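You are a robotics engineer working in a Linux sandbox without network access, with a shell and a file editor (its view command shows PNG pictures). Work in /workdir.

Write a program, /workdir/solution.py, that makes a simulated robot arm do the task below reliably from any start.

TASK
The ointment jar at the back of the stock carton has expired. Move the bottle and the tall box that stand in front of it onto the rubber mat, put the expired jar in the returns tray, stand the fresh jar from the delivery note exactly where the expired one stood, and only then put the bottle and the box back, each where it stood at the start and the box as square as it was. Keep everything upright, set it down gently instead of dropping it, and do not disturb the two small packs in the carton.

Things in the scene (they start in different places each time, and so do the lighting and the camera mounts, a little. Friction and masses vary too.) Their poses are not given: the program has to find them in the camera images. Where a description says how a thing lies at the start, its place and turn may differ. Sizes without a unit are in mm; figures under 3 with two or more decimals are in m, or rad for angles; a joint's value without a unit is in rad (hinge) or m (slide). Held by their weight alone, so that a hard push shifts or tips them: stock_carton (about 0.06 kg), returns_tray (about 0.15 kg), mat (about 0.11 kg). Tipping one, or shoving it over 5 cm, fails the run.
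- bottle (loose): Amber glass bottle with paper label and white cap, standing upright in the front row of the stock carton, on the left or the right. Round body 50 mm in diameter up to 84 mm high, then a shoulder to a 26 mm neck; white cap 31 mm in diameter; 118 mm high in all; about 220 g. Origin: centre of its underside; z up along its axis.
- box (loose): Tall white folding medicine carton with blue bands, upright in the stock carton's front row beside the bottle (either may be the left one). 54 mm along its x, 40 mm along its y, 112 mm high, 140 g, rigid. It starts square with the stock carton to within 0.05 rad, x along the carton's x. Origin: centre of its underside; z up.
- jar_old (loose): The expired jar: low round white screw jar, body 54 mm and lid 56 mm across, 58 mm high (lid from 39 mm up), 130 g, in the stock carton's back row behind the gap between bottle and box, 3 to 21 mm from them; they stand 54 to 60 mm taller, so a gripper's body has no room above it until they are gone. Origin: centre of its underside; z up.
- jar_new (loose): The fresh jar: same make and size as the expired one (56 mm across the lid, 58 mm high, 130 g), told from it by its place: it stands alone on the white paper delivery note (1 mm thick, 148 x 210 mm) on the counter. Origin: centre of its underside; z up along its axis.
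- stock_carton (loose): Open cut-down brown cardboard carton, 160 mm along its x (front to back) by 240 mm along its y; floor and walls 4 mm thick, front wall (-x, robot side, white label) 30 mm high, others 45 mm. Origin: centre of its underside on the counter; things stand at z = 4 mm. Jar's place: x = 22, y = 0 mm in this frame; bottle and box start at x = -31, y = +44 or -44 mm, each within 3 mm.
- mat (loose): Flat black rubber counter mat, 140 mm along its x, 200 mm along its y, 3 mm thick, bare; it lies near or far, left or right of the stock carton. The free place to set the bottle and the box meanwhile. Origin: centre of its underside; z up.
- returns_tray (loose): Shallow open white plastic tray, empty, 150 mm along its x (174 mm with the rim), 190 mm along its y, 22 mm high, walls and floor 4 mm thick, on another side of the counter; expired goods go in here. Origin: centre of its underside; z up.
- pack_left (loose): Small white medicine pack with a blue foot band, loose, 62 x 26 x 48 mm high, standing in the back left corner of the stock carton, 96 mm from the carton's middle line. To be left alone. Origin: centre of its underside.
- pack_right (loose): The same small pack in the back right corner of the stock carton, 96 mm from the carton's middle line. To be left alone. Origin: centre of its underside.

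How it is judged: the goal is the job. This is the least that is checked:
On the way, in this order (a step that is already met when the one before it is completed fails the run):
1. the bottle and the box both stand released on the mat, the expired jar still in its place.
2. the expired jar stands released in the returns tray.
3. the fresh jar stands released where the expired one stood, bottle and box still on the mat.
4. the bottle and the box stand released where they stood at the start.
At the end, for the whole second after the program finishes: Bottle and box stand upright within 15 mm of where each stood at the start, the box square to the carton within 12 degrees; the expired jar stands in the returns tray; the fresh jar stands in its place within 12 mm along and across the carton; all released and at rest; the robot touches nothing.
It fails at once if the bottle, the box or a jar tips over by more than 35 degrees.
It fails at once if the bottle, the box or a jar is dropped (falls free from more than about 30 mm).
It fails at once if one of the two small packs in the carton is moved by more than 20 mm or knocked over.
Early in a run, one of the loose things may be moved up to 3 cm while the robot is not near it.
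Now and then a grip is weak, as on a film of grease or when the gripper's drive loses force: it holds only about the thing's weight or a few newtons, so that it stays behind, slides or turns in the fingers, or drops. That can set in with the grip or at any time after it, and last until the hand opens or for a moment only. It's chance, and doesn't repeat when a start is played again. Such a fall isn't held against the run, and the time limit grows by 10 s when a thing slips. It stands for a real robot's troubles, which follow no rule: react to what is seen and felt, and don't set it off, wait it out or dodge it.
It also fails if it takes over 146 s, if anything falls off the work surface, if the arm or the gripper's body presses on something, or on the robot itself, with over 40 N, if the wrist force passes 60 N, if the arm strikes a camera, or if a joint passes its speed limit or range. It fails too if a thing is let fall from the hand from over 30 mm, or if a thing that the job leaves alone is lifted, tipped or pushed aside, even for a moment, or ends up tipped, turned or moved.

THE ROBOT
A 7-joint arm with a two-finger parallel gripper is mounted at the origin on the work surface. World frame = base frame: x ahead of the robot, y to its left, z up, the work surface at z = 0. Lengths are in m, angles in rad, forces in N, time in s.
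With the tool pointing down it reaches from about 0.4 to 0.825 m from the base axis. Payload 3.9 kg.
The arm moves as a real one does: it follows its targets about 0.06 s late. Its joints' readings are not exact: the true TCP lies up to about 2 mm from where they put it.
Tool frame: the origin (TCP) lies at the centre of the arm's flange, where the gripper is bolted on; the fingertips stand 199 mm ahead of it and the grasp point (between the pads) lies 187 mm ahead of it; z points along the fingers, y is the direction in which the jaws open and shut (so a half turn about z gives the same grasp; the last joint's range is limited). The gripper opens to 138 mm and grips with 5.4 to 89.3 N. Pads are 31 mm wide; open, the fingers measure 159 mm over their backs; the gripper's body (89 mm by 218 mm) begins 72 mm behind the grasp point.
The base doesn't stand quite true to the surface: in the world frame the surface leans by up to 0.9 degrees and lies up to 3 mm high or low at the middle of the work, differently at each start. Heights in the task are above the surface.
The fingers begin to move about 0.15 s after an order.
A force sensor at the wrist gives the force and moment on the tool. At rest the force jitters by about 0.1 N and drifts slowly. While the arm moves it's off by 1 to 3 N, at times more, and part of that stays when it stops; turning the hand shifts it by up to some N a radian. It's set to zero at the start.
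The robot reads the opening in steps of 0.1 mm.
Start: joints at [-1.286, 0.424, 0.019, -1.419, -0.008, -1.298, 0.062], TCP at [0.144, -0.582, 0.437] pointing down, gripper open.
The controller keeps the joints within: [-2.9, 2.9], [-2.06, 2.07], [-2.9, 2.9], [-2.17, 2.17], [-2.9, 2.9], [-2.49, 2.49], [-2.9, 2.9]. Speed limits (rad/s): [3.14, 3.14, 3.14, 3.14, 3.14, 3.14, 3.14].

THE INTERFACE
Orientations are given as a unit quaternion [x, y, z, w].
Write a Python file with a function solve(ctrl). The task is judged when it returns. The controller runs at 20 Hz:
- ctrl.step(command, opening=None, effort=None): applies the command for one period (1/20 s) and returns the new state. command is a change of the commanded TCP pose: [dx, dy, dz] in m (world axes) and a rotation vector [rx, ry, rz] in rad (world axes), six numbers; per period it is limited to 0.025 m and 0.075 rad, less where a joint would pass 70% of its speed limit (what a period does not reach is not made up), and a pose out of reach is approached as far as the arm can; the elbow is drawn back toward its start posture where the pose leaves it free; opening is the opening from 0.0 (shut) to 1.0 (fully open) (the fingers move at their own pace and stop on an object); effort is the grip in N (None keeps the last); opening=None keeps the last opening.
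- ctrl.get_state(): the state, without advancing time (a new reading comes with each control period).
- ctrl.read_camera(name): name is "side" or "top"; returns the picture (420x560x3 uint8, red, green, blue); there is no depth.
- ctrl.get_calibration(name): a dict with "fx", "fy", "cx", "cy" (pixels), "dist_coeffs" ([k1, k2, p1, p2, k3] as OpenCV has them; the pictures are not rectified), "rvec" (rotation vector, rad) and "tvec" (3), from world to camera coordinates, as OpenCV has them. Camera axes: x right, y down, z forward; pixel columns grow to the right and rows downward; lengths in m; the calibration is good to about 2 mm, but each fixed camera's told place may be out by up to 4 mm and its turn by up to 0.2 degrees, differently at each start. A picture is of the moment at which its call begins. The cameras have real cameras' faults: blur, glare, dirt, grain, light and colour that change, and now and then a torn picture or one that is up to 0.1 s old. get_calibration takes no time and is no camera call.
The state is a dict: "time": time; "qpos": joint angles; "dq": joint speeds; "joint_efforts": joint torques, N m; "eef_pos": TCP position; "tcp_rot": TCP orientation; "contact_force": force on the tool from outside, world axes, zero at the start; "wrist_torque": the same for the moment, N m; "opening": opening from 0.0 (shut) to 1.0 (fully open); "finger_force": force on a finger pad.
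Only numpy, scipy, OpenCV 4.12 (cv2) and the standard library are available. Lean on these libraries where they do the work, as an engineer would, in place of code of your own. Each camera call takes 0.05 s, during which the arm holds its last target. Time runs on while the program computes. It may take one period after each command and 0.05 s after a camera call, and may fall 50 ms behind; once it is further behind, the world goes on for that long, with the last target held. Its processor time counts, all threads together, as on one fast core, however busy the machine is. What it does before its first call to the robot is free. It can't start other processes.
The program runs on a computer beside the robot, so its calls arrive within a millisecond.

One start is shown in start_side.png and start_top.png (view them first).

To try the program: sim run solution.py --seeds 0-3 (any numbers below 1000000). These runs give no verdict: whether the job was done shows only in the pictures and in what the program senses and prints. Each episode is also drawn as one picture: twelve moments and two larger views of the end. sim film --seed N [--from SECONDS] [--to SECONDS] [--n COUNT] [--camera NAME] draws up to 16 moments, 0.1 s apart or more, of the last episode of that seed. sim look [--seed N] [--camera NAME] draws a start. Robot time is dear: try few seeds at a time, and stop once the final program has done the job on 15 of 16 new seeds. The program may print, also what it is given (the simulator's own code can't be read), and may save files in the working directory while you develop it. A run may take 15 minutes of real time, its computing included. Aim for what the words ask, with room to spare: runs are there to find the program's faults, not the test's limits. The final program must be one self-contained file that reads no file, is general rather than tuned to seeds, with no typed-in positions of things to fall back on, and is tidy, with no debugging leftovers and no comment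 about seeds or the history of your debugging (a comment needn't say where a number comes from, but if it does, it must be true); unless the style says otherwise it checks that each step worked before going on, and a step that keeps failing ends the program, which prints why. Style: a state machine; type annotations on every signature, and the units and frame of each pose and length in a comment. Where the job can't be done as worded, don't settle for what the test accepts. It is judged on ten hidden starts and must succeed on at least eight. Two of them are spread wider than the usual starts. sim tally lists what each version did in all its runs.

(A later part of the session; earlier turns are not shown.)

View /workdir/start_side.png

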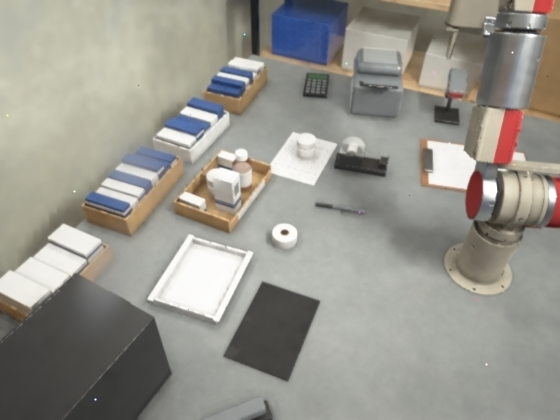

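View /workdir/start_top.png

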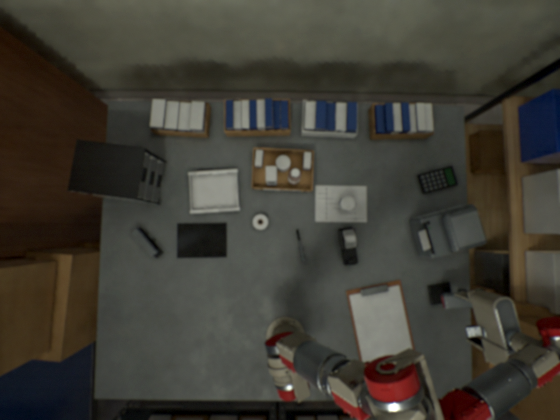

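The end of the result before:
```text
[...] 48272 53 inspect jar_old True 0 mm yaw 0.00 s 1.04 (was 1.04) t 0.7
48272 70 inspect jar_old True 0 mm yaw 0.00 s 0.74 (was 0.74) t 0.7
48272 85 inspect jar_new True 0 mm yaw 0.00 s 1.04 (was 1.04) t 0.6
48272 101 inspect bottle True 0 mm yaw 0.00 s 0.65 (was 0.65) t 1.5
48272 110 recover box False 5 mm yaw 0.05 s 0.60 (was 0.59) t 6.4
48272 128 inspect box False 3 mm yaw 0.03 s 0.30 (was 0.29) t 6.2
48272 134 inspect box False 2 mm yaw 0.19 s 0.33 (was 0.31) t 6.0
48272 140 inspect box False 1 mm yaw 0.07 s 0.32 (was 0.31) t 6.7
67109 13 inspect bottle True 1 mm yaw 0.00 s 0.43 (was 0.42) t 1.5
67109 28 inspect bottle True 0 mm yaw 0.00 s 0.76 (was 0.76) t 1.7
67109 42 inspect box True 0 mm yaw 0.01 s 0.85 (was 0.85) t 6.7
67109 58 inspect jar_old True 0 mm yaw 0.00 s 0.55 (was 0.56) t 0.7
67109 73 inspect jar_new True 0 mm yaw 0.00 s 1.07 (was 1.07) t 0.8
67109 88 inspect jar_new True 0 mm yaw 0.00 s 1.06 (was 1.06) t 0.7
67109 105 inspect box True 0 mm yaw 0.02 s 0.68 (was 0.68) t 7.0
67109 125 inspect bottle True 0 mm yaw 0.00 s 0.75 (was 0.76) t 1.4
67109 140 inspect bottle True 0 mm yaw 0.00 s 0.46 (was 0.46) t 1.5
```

```bash
cd /workdir && sim run solution.py --seeds 200-203 2>&1 | tee final_a.txt
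```

```text
seed 200: ran (96.79 s, 3.19 s of it while the program computed)
  peaks (forces smoothed over 0.04 s; joint_speed as a share of its limit): {'wrist_N': 6.28, 'joint_speed': 0.49}
  printed:
      17.8 s  box is in place (mat), 3 mm from its goal
      33.2 s  bottle is in place (mat), 1 mm from its goal
      49.7 s  jar_old is in place (tray), 6 mm from its goal
      65.1 s  jar_new is in place (carton), 3 mm from its goal
      80.0 s  bottle is in place (carton), 5 mm from its goal
      95.5 s  box is in place (carton), 2 mm from its goal
      95.5 s  job done
seed 201: ran (93.17 s, 2.97 s of it while the program computed)
  peaks (forces smoothed over 0.04 s; joint_speed as a share of its limit): {'wrist_N': 11.83, 'joint_speed': 0.44}
  printed:
      18.3 s  bottle is in place (mat), 2 mm from its goal
      33.5 s  box is in place (mat), 2 mm from its goal
      48.2 s  jar_old is in place (tray), 3 mm from its goal
      64.2 s  jar_new is in place (carton), 2 mm from its goal
      78.3 s  box is in place (carton), 3 mm from its goal
      91.9 s  bottle is in place (carton), 1 mm from its goal
      91.9 s  job done
seed 202: ran (92.97 s, 2.88 s of it while the program computed)
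  peaks (forces smoothed over 0.04 s; joint_speed as a share of its limit): {'wrist_N': 11.9, 'joint_speed': 0.48}
  printed:
      19.4 s  bottle is in place (mat), 3 mm from its goal
      33.8 s  box is in place (mat), 2 mm from its goal
      47.5 s  jar_old is in place (tray), 4 mm from its goal
      61.3 s  jar_new is in place (carton), 4 mm from its goal
      75.8 s  box is in place (carton), 0 mm from its goal
      91.7 s  bottle is in place (carton), 3 mm from its goal
      91.7 s  job done
seed 203: ran (95.83 s, 3.13 s of it while the program computed)
  peaks (forces smoothed over 0.04 s; joint_speed as a share of its limit): {'wrist_N': 7.71, 'joint_speed': 0.47}
  printed:
      21.2 s  bottle is in place (mat), 4 mm from its goal
      35.9 s  box is in place (mat), 2 mm from its goal
      51.5 s  jar_old is in place (tray), 4 mm from its goal
      65.3 s  jar_new is in place (carton), 1 mm from its goal
      79.4 s  box is in place (carton), 1 mm from its goal
      94.5 s  bottle is in place (carton), 3 mm from its goal
      94.5 s  job done
seed 200 drawn, picture: /workdir/pics/film_69_200.png
seed 201 drawn, picture: /workdir/pics/film_69_201.png
seed 202 drawn, picture: /workdir/pics/film_69_202.png
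seed 203 drawn, picture: /workdir/pics/film_69_203.png
4 run
```

View /workdir/pics/film_69_200.png

View /workdir/pics/film_69_202.png

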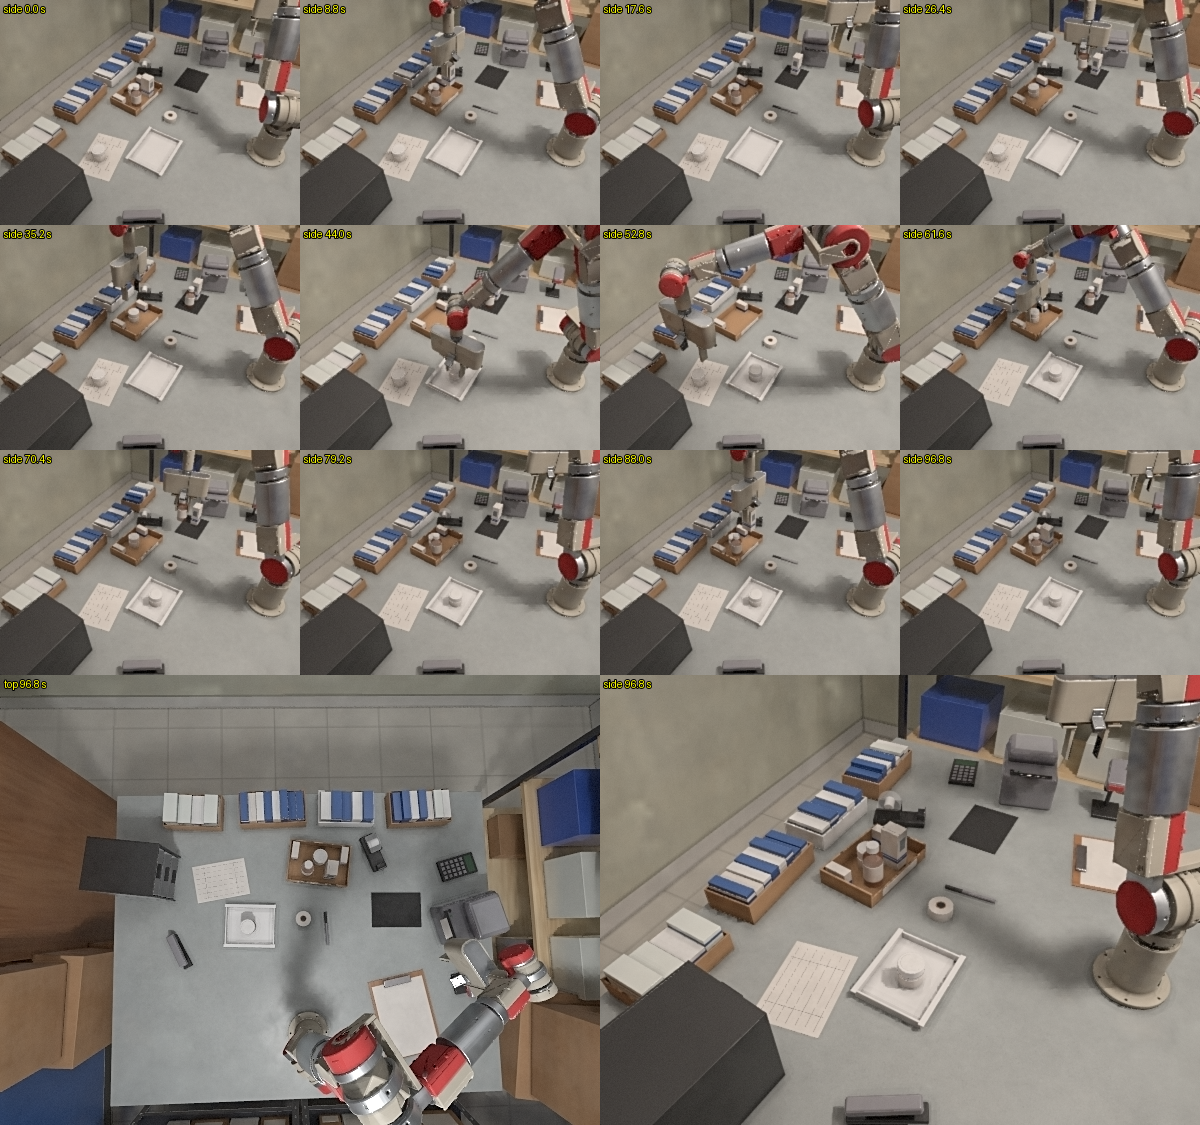

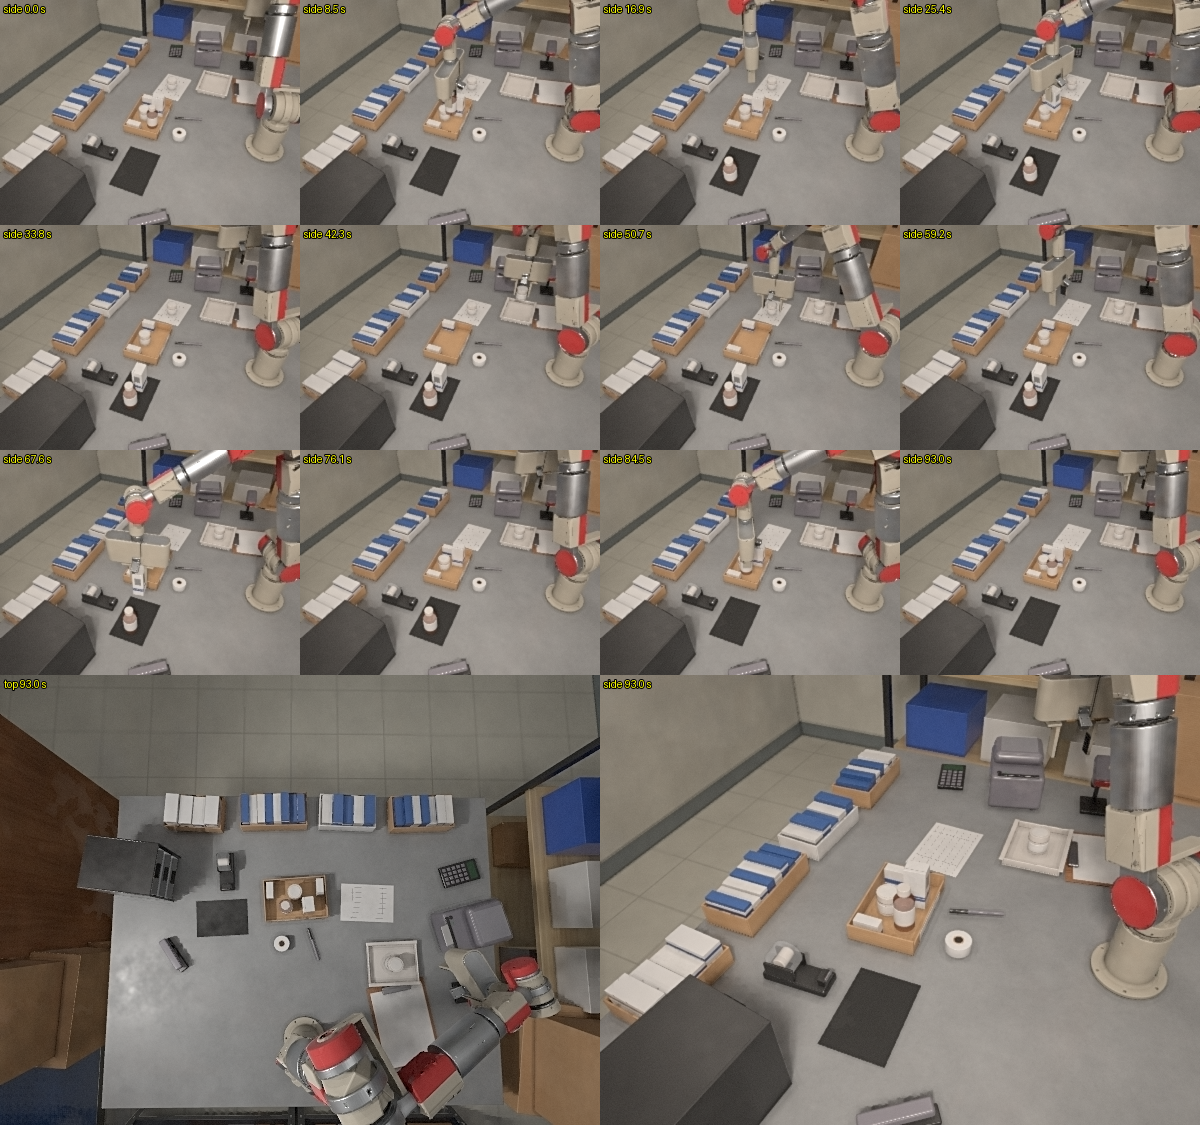

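```bash
cd /workdir && sim run solution.py --seeds 204-209 2>&1 | tee final_b.txt
```

```text
seed 204: ran (91.66 s, 3.46 s of it while the program computed)
  peaks (forces smoothed over 0.04 s; joint_speed as a share of its limit): {'wrist_N': 6.76, 'joint_speed': 0.56}
  printed:
      18.4 s  box is in place (mat), 5 mm from its goal
      32.5 s  bottle is in place (mat), 2 mm from its goal
      47.6 s  jar_old is in place (tray), 1 mm from its goal
      63.6 s  jar_new is in place (carton), 2 mm from its goal
      77.0 s  bottle is in place (carton), 3 mm from its goal
      90.4 s  box is in place (carton), 0 mm from its goal
      90.4 s  job done
seed 205: ran (91.38 s, 3.68 s of it while the program computed)
  peaks (forces smoothed over 0.04 s; joint_speed as a share of its limit): {'wrist_N': 5.47, 'joint_speed': 0.46}
  printed:
      17.9 s  bottle is in place (mat), 3 mm from its goal
      33.1 s  box is in place (mat), 2 mm from its goal
      49.5 s  jar_old is in place (tray), 3 mm from its goal
      62.5 s  jar_new is in place (carton), 3 mm from its goal
      76.8 s  box is in place (carton), 2 mm from its goal
      90.1 s  bottle is in place (carton), 1 mm from its goal
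      90.1 s  job done
seed 206: ran (98.33 s, 4.08 s of it while the program computed)
  peaks (forces smoothed over 0.04 s; joint_speed as a share of its limit): {'wrist_N': 8.45, 'joint_speed': 0.5}
  printed:
      21.7 s  bottle is in place (mat), 2 mm from its goal
      36.4 s  box is in place (mat), 2 mm from its goal
      50.1 s  jar_old is in place (tray), 4 mm from its goal
      66.8 s  jar_new is in place (carton), 2 mm from its goal
      81.6 s  box is in place (carton), 0 mm from its goal
      97.0 s  bottle is in place (carton), 3 mm from its goal
      97.0 s  job done
seed 207: ran (97.31 s, 3.36 s of it while the program computed)
  peaks (forces smoothed over 0.04 s; joint_speed as a share of its limit): {'wrist_N': 10.16, 'joint_speed': 0.51}
  printed:
      18.1 s  bottle is in place (mat), 1 mm from its goal
      33.6 s  box is in place (mat), 1 mm from its goal
      50.2 s  jar_old is in place (tray), 1 mm from its goal
      64.9 s  jar_new is in place (carton), 5 mm from its goal
      80.7 s  box is in place (carton), 1 mm from its goal
      96.0 s  bottle is in place (carton), 1 mm from its goal
      96.0 s  job done
seed 208: ran (96.21 s, 3.56 s of it while the program computed)
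  peaks (forces smoothed over 0.04 s; joint_speed as a share of its limit): {'wrist_N': 10.29, 'joint_speed': 0.49}
  printed:
      20.0 s  box is in place (mat), 3 mm from its goal
      34.8 s  bottle is in place (mat), 1 mm from its goal
      48.2 s  jar_old is in place (tray), 1 mm from its goal
      63.8 s  jar_new is in place (carton), 1 mm from its goal
      78.9 s  bottle is in place (carton), 1 mm from its goal
      94.9 s  box is in place (carton), 2 mm from its goal
      94.9 s  job done
seed 209: ran (102.7 s, 2.9 s of it while the program computed)
  peaks (forces smoothed over 0.04 s; joint_speed as a share of its limit): {'wrist_N': 9.6, 'joint_speed': 0.5}
  printed:
      21.6 s  box is in place (mat), 4 mm from its goal
      36.4 s  bottle is in place (mat), 1 mm from its goal
      53.4 s  jar_old is in place (tray), 2 mm from its goal
      69.8 s  jar_new is in place (carton), 1 mm from its goal
      85.3 s  bottle is in place (carton), 5 mm from its goal
     101.4 s  box is in place (carton), 3 mm from its goal
     101.4 s  job done
seed 204 drawn, picture: /workdir/pics/film_75_204.png
seed 205 drawn, picture: /workdir/pics/film_75_205.png
seed 206 drawn, picture: /workdir/pics/film_75_206.png
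seed 207 drawn, picture: /workdir/pics/film_75_207.png
seed 208 drawn, picture: /workdir/pics/film_75_208.png
seed 209 drawn, picture: /workdir/pics/film_75_209.png
6 run
```

```bash
cd /workdir && sim run solution.py --seeds 210-215 2>&1 | tee final_c.txt; sim tally | tail -3
```

```text
seed 210: ran (92.15 s, 3.95 s of it while the program computed)
  peaks (forces smoothed over 0.04 s; joint_speed as a share of its limit): {'wrist_N': 12.94, 'joint_speed': 0.47}
  printed:
      17.8 s  bottle is in place (mat), 7 mm from its goal
      31.4 s  box is in place (mat), 2 mm from its goal
      46.8 s  jar_old is in place (tray), 5 mm from its goal
      61.9 s  jar_new is in place (carton), 1 mm from its goal
      75.5 s  box is in place (carton), 4 mm from its goal
      90.8 s  bottle is in place (carton), 4 mm from its goal
      90.8 s  job done
seed 211: ran (112.07 s, 4.17 s of it while the program computed)
  peaks (forces smoothed over 0.04 s; joint_speed as a share of its limit): {'wrist_N': 8.06, 'joint_speed': 0.42}
  printed:
      17.7 s  box is in place (mat), 7 mm from its goal
      32.2 s  bottle is in place (mat), 3 mm from its goal
      38.5 s  jar_old is slipping
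      49.4 s  jar_old is slipping
      67.9 s  jar_old is in place (tray), 0 mm from its goal
      84.5 s  jar_new is in place (carton), 0 mm from its goal
      97.8 s  bottle is in place (carton), 2 mm from its goal
     110.8 s  box is in place (carton), 1 mm from its goal
     110.8 s  job done
seed 212: ran (97.52 s, 4.17 s of it while the program computed)
  peaks (forces smoothed over 0.04 s; joint_speed as a share of its limit): {'wrist_N': 7.47, 'joint_speed': 0.51}
  printed:
      21.0 s  box is in place (mat), 3 mm from its goal
      35.9 s  bottle is in place (mat), 2 mm from its goal
      52.0 s  jar_old is in place (tray), 3 mm from its goal
      65.8 s  jar_new is in place (carton), 0 mm from its goal
      81.0 s  bottle is in place (carton), 2 mm from its goal
      96.2 s  box is in place (carton), 0 mm from its goal
      96.2 s  job done
seed 213: ran (89.18 s, 3.83 s of it while the program computed)
  peaks (forces smoothed over 0.04 s; joint_speed as a share of its limit): {'wrist_N': 5.78, 'joint_speed': 0.46}
  printed:
      17.6 s  box is in place (mat), 5 mm from its goal
      31.6 s  bottle is in place (mat), 2 mm from its goal
      46.7 s  jar_old is in place (tray), 3 mm from its goal
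      61.6 s  jar_new is in place (carton), 2 mm from its goal
      74.9 s  bottle is in place (carton), 2 mm from its goal
      87.9 s  box is in place (carton), 1 mm from its goal
      87.9 s  job done
seed 214: ran (95.42 s, 4.08 s of it while the program computed)
  peaks (forces smoothed over 0.04 s; joint_speed as a share of its limit): {'wrist_N': 7.02, 'joint_speed': 0.48}
  printed:
      20.6 s  box is in place (mat), 2 mm from its goal
      35.1 s  bottle is in place (mat), 1 mm from its goal
      49.9 s  jar_old is in place (tray), 3 mm from its goal
      64.1 s  jar_new is in place (carton), 0 mm from its goal
      78.3 s  bottle is in place (carton), 1 mm from its goal
      94.1 s  box is in place (carton), 0 mm from its goal
      94.1 s  job done
seed 215: ran (114.27 s, 4.12 s of it while the program computed)
  peaks (forces smoothed over 0.04 s; joint_speed as a share of its limit): {'wrist_N': 10.23, 'joint_speed': 0.45}
  printed:
      17.5 s  box is in place (mat), 6 mm from its goal
      32.3 s  bottle is in place (mat), 1 mm from its goal
      45.9 s  jar_old is in place (tray), 3 mm from its goal
      61.5 s  jar_new stands 10 mm and 0 degrees off
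      74.2 s  jar_new is in place (carton), 1 mm from its goal
      87.8 s  bottle is in place (carton), 4 mm from its goal
     100.9 s  box stands 2 mm and 7 degrees off
     113.0 s  box is in place (carton), 2 mm from its goal
     113.0 s  job done
seed 210 drawn, picture: /workdir/pics/film_81_210.png
seed 211 drawn, picture: /workdir/pics/film_81_211.png
seed 212 drawn, picture: /workdir/pics/film_81_212.png
seed 213 drawn, picture: /workdir/pics/film_81_213.png
seed 214 drawn, picture: /workdir/pics/film_81_214.png
seed 215 drawn, picture: /workdir/pics/film_81_215.png
6 run
version 10, inj_c.py: 1 runs, on seeds 112; peak wrist force 29 N, highest fall 7 mm, largest shift of a thing to be left alone 2 mm
version 11, inj_d.py: 1 runs, on seeds 113; peak wrist force 10 N, highest fall 59 mm, largest shift of a thing to be left alone 351 mm
version 12, solution.py as it stands: 16 runs, on seeds 200-215; peak wrist force 13 N, highest fall 0 mm, largest shift of a thing to be left alone 4 mm
```

```bash
cd /workdir && python3 - <<'EOF'
import cv2,glob,numpy as np
for k,seeds in enumerate((range(200,208),range(208,216))):
    t=[]
    for s in seeds:
        im=cv2.imread(glob.glob(f'pics/film_*_{s}.png')[0])
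        c=cv2.resize(im[760:1080,720:1120],(500,400),interpolation=cv2.INTER_CUBIC)
        cv2.putText(c,str(s),(5,25),0,0.8,(0,255,255),2); t.append(c)
    cv2.imwrite(f'ends{k}.png',np.vstack([np.hstack(t[:4]),np.hstack(t[4:])]))
EOF
sim film --seed 211 --from 36 --to 52 --n 16 --camera side
```

View /workdir/ends0.png

View /workdir/ends1.png

```text
picture: /workdir/pics/part_3_211.png
```

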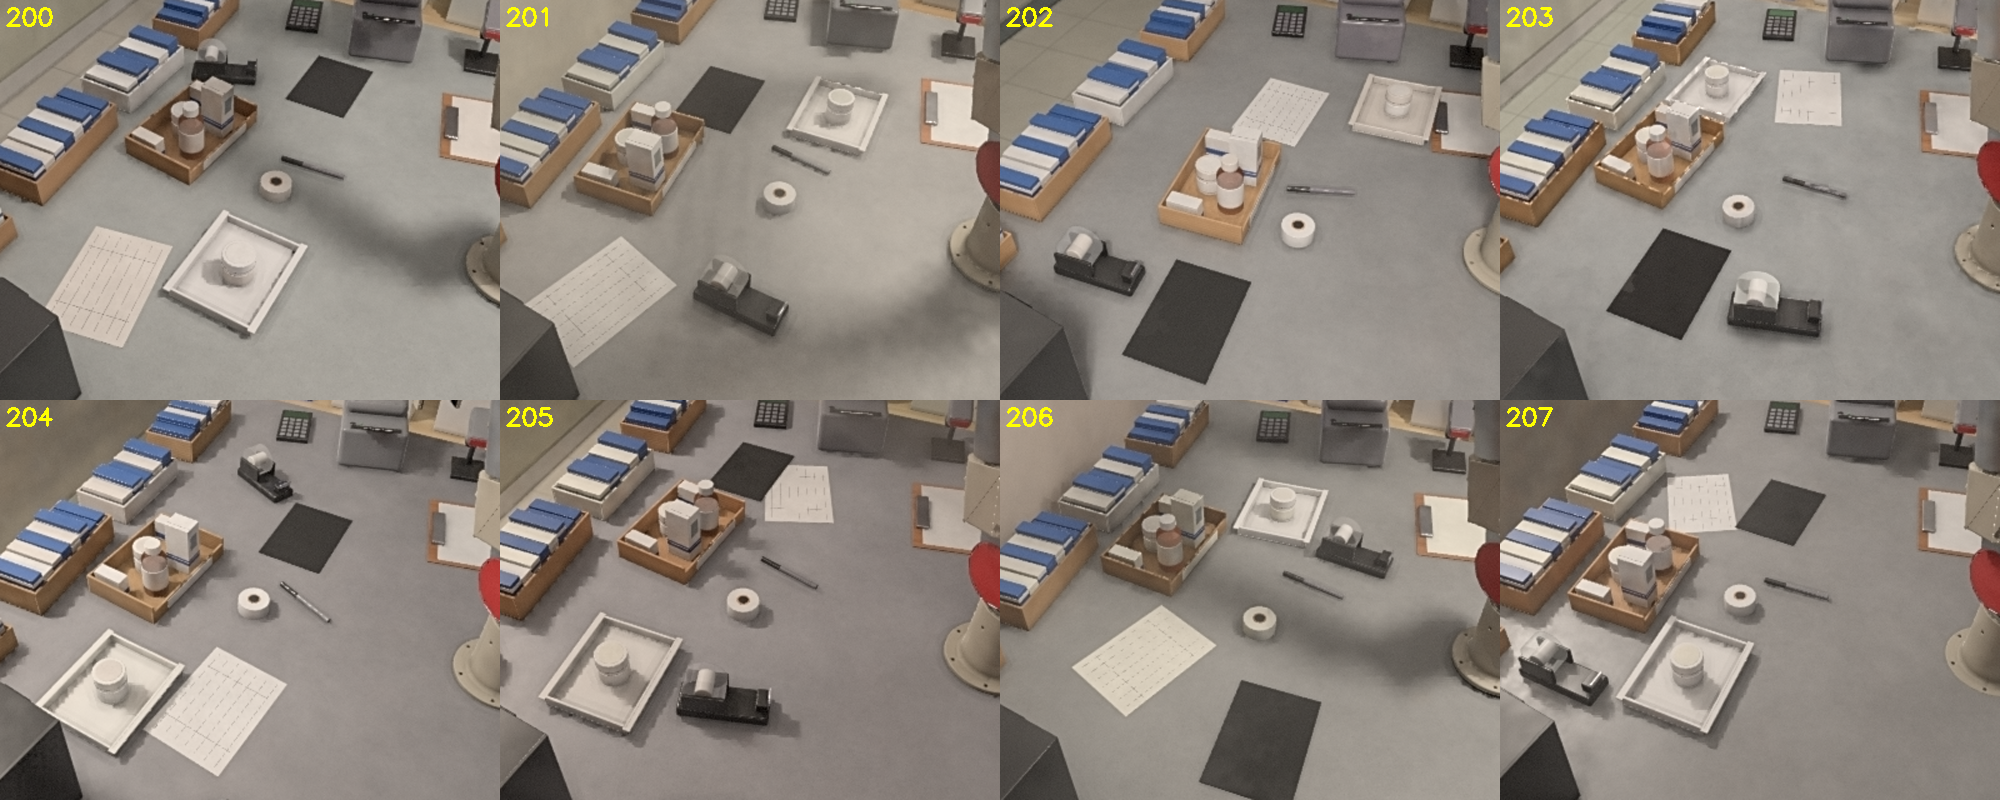

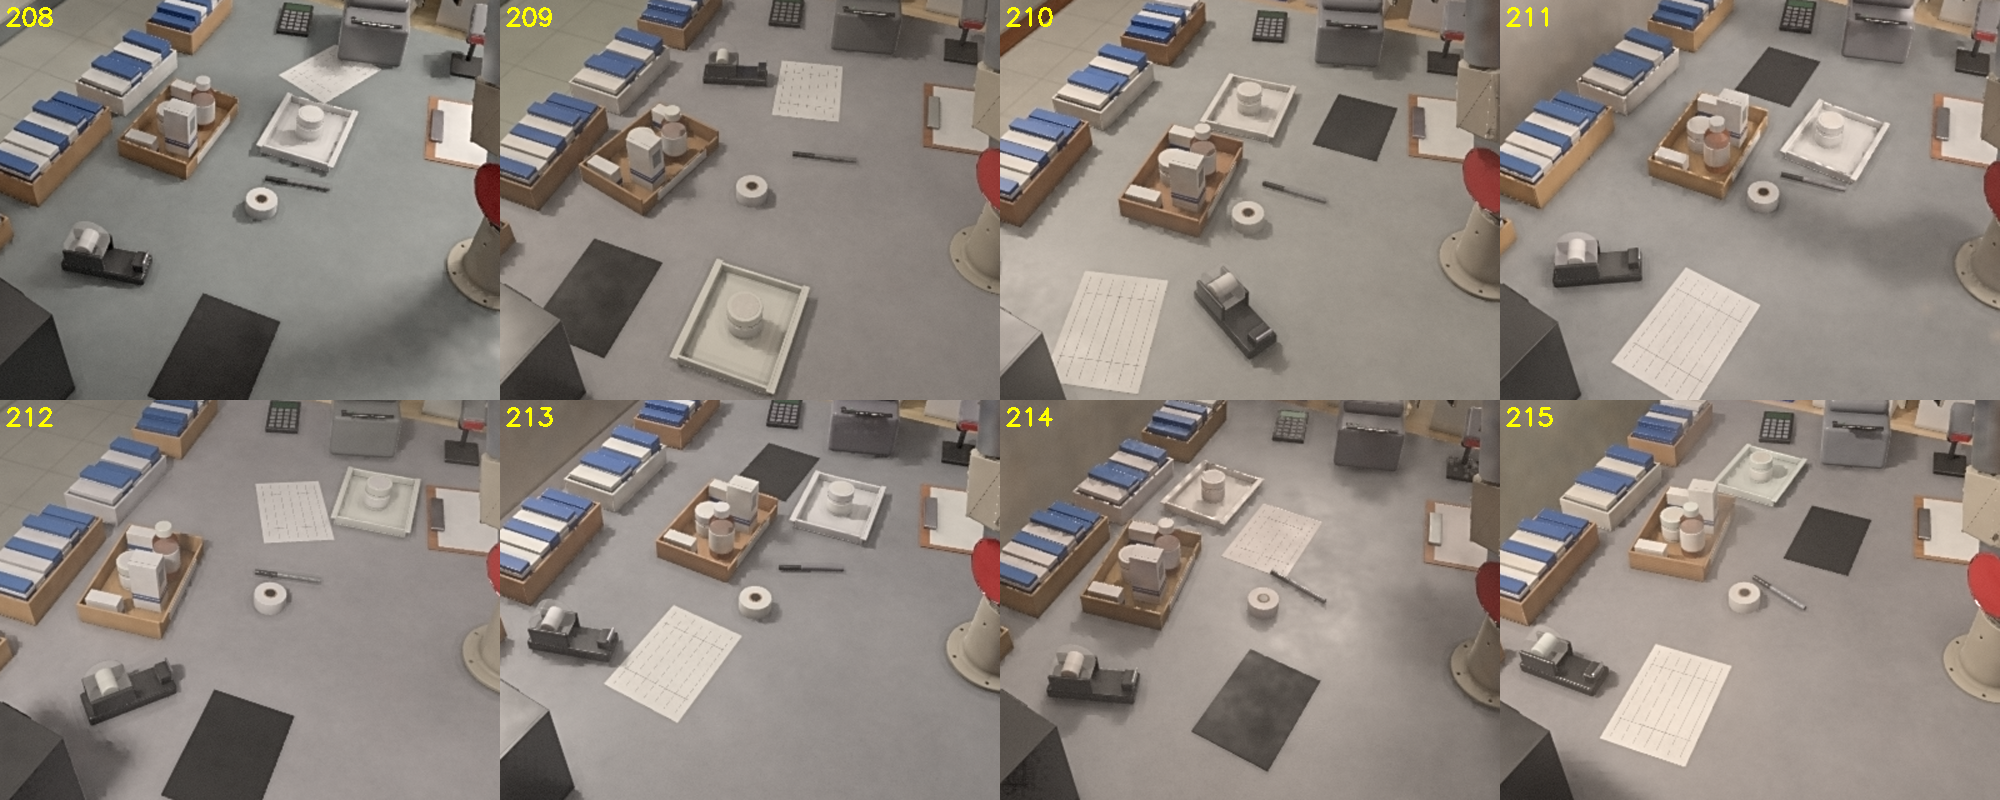

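View /workdir/pics/part_3_211.png

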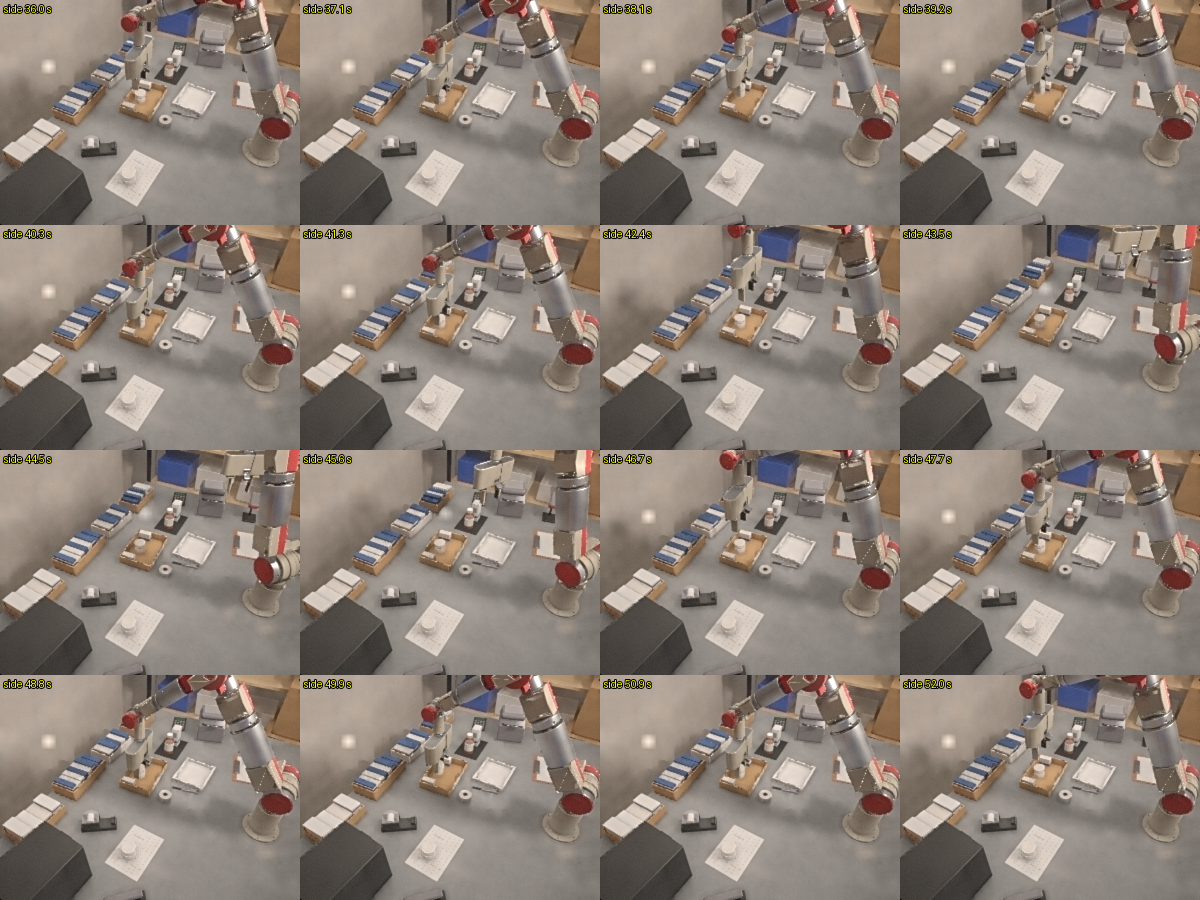

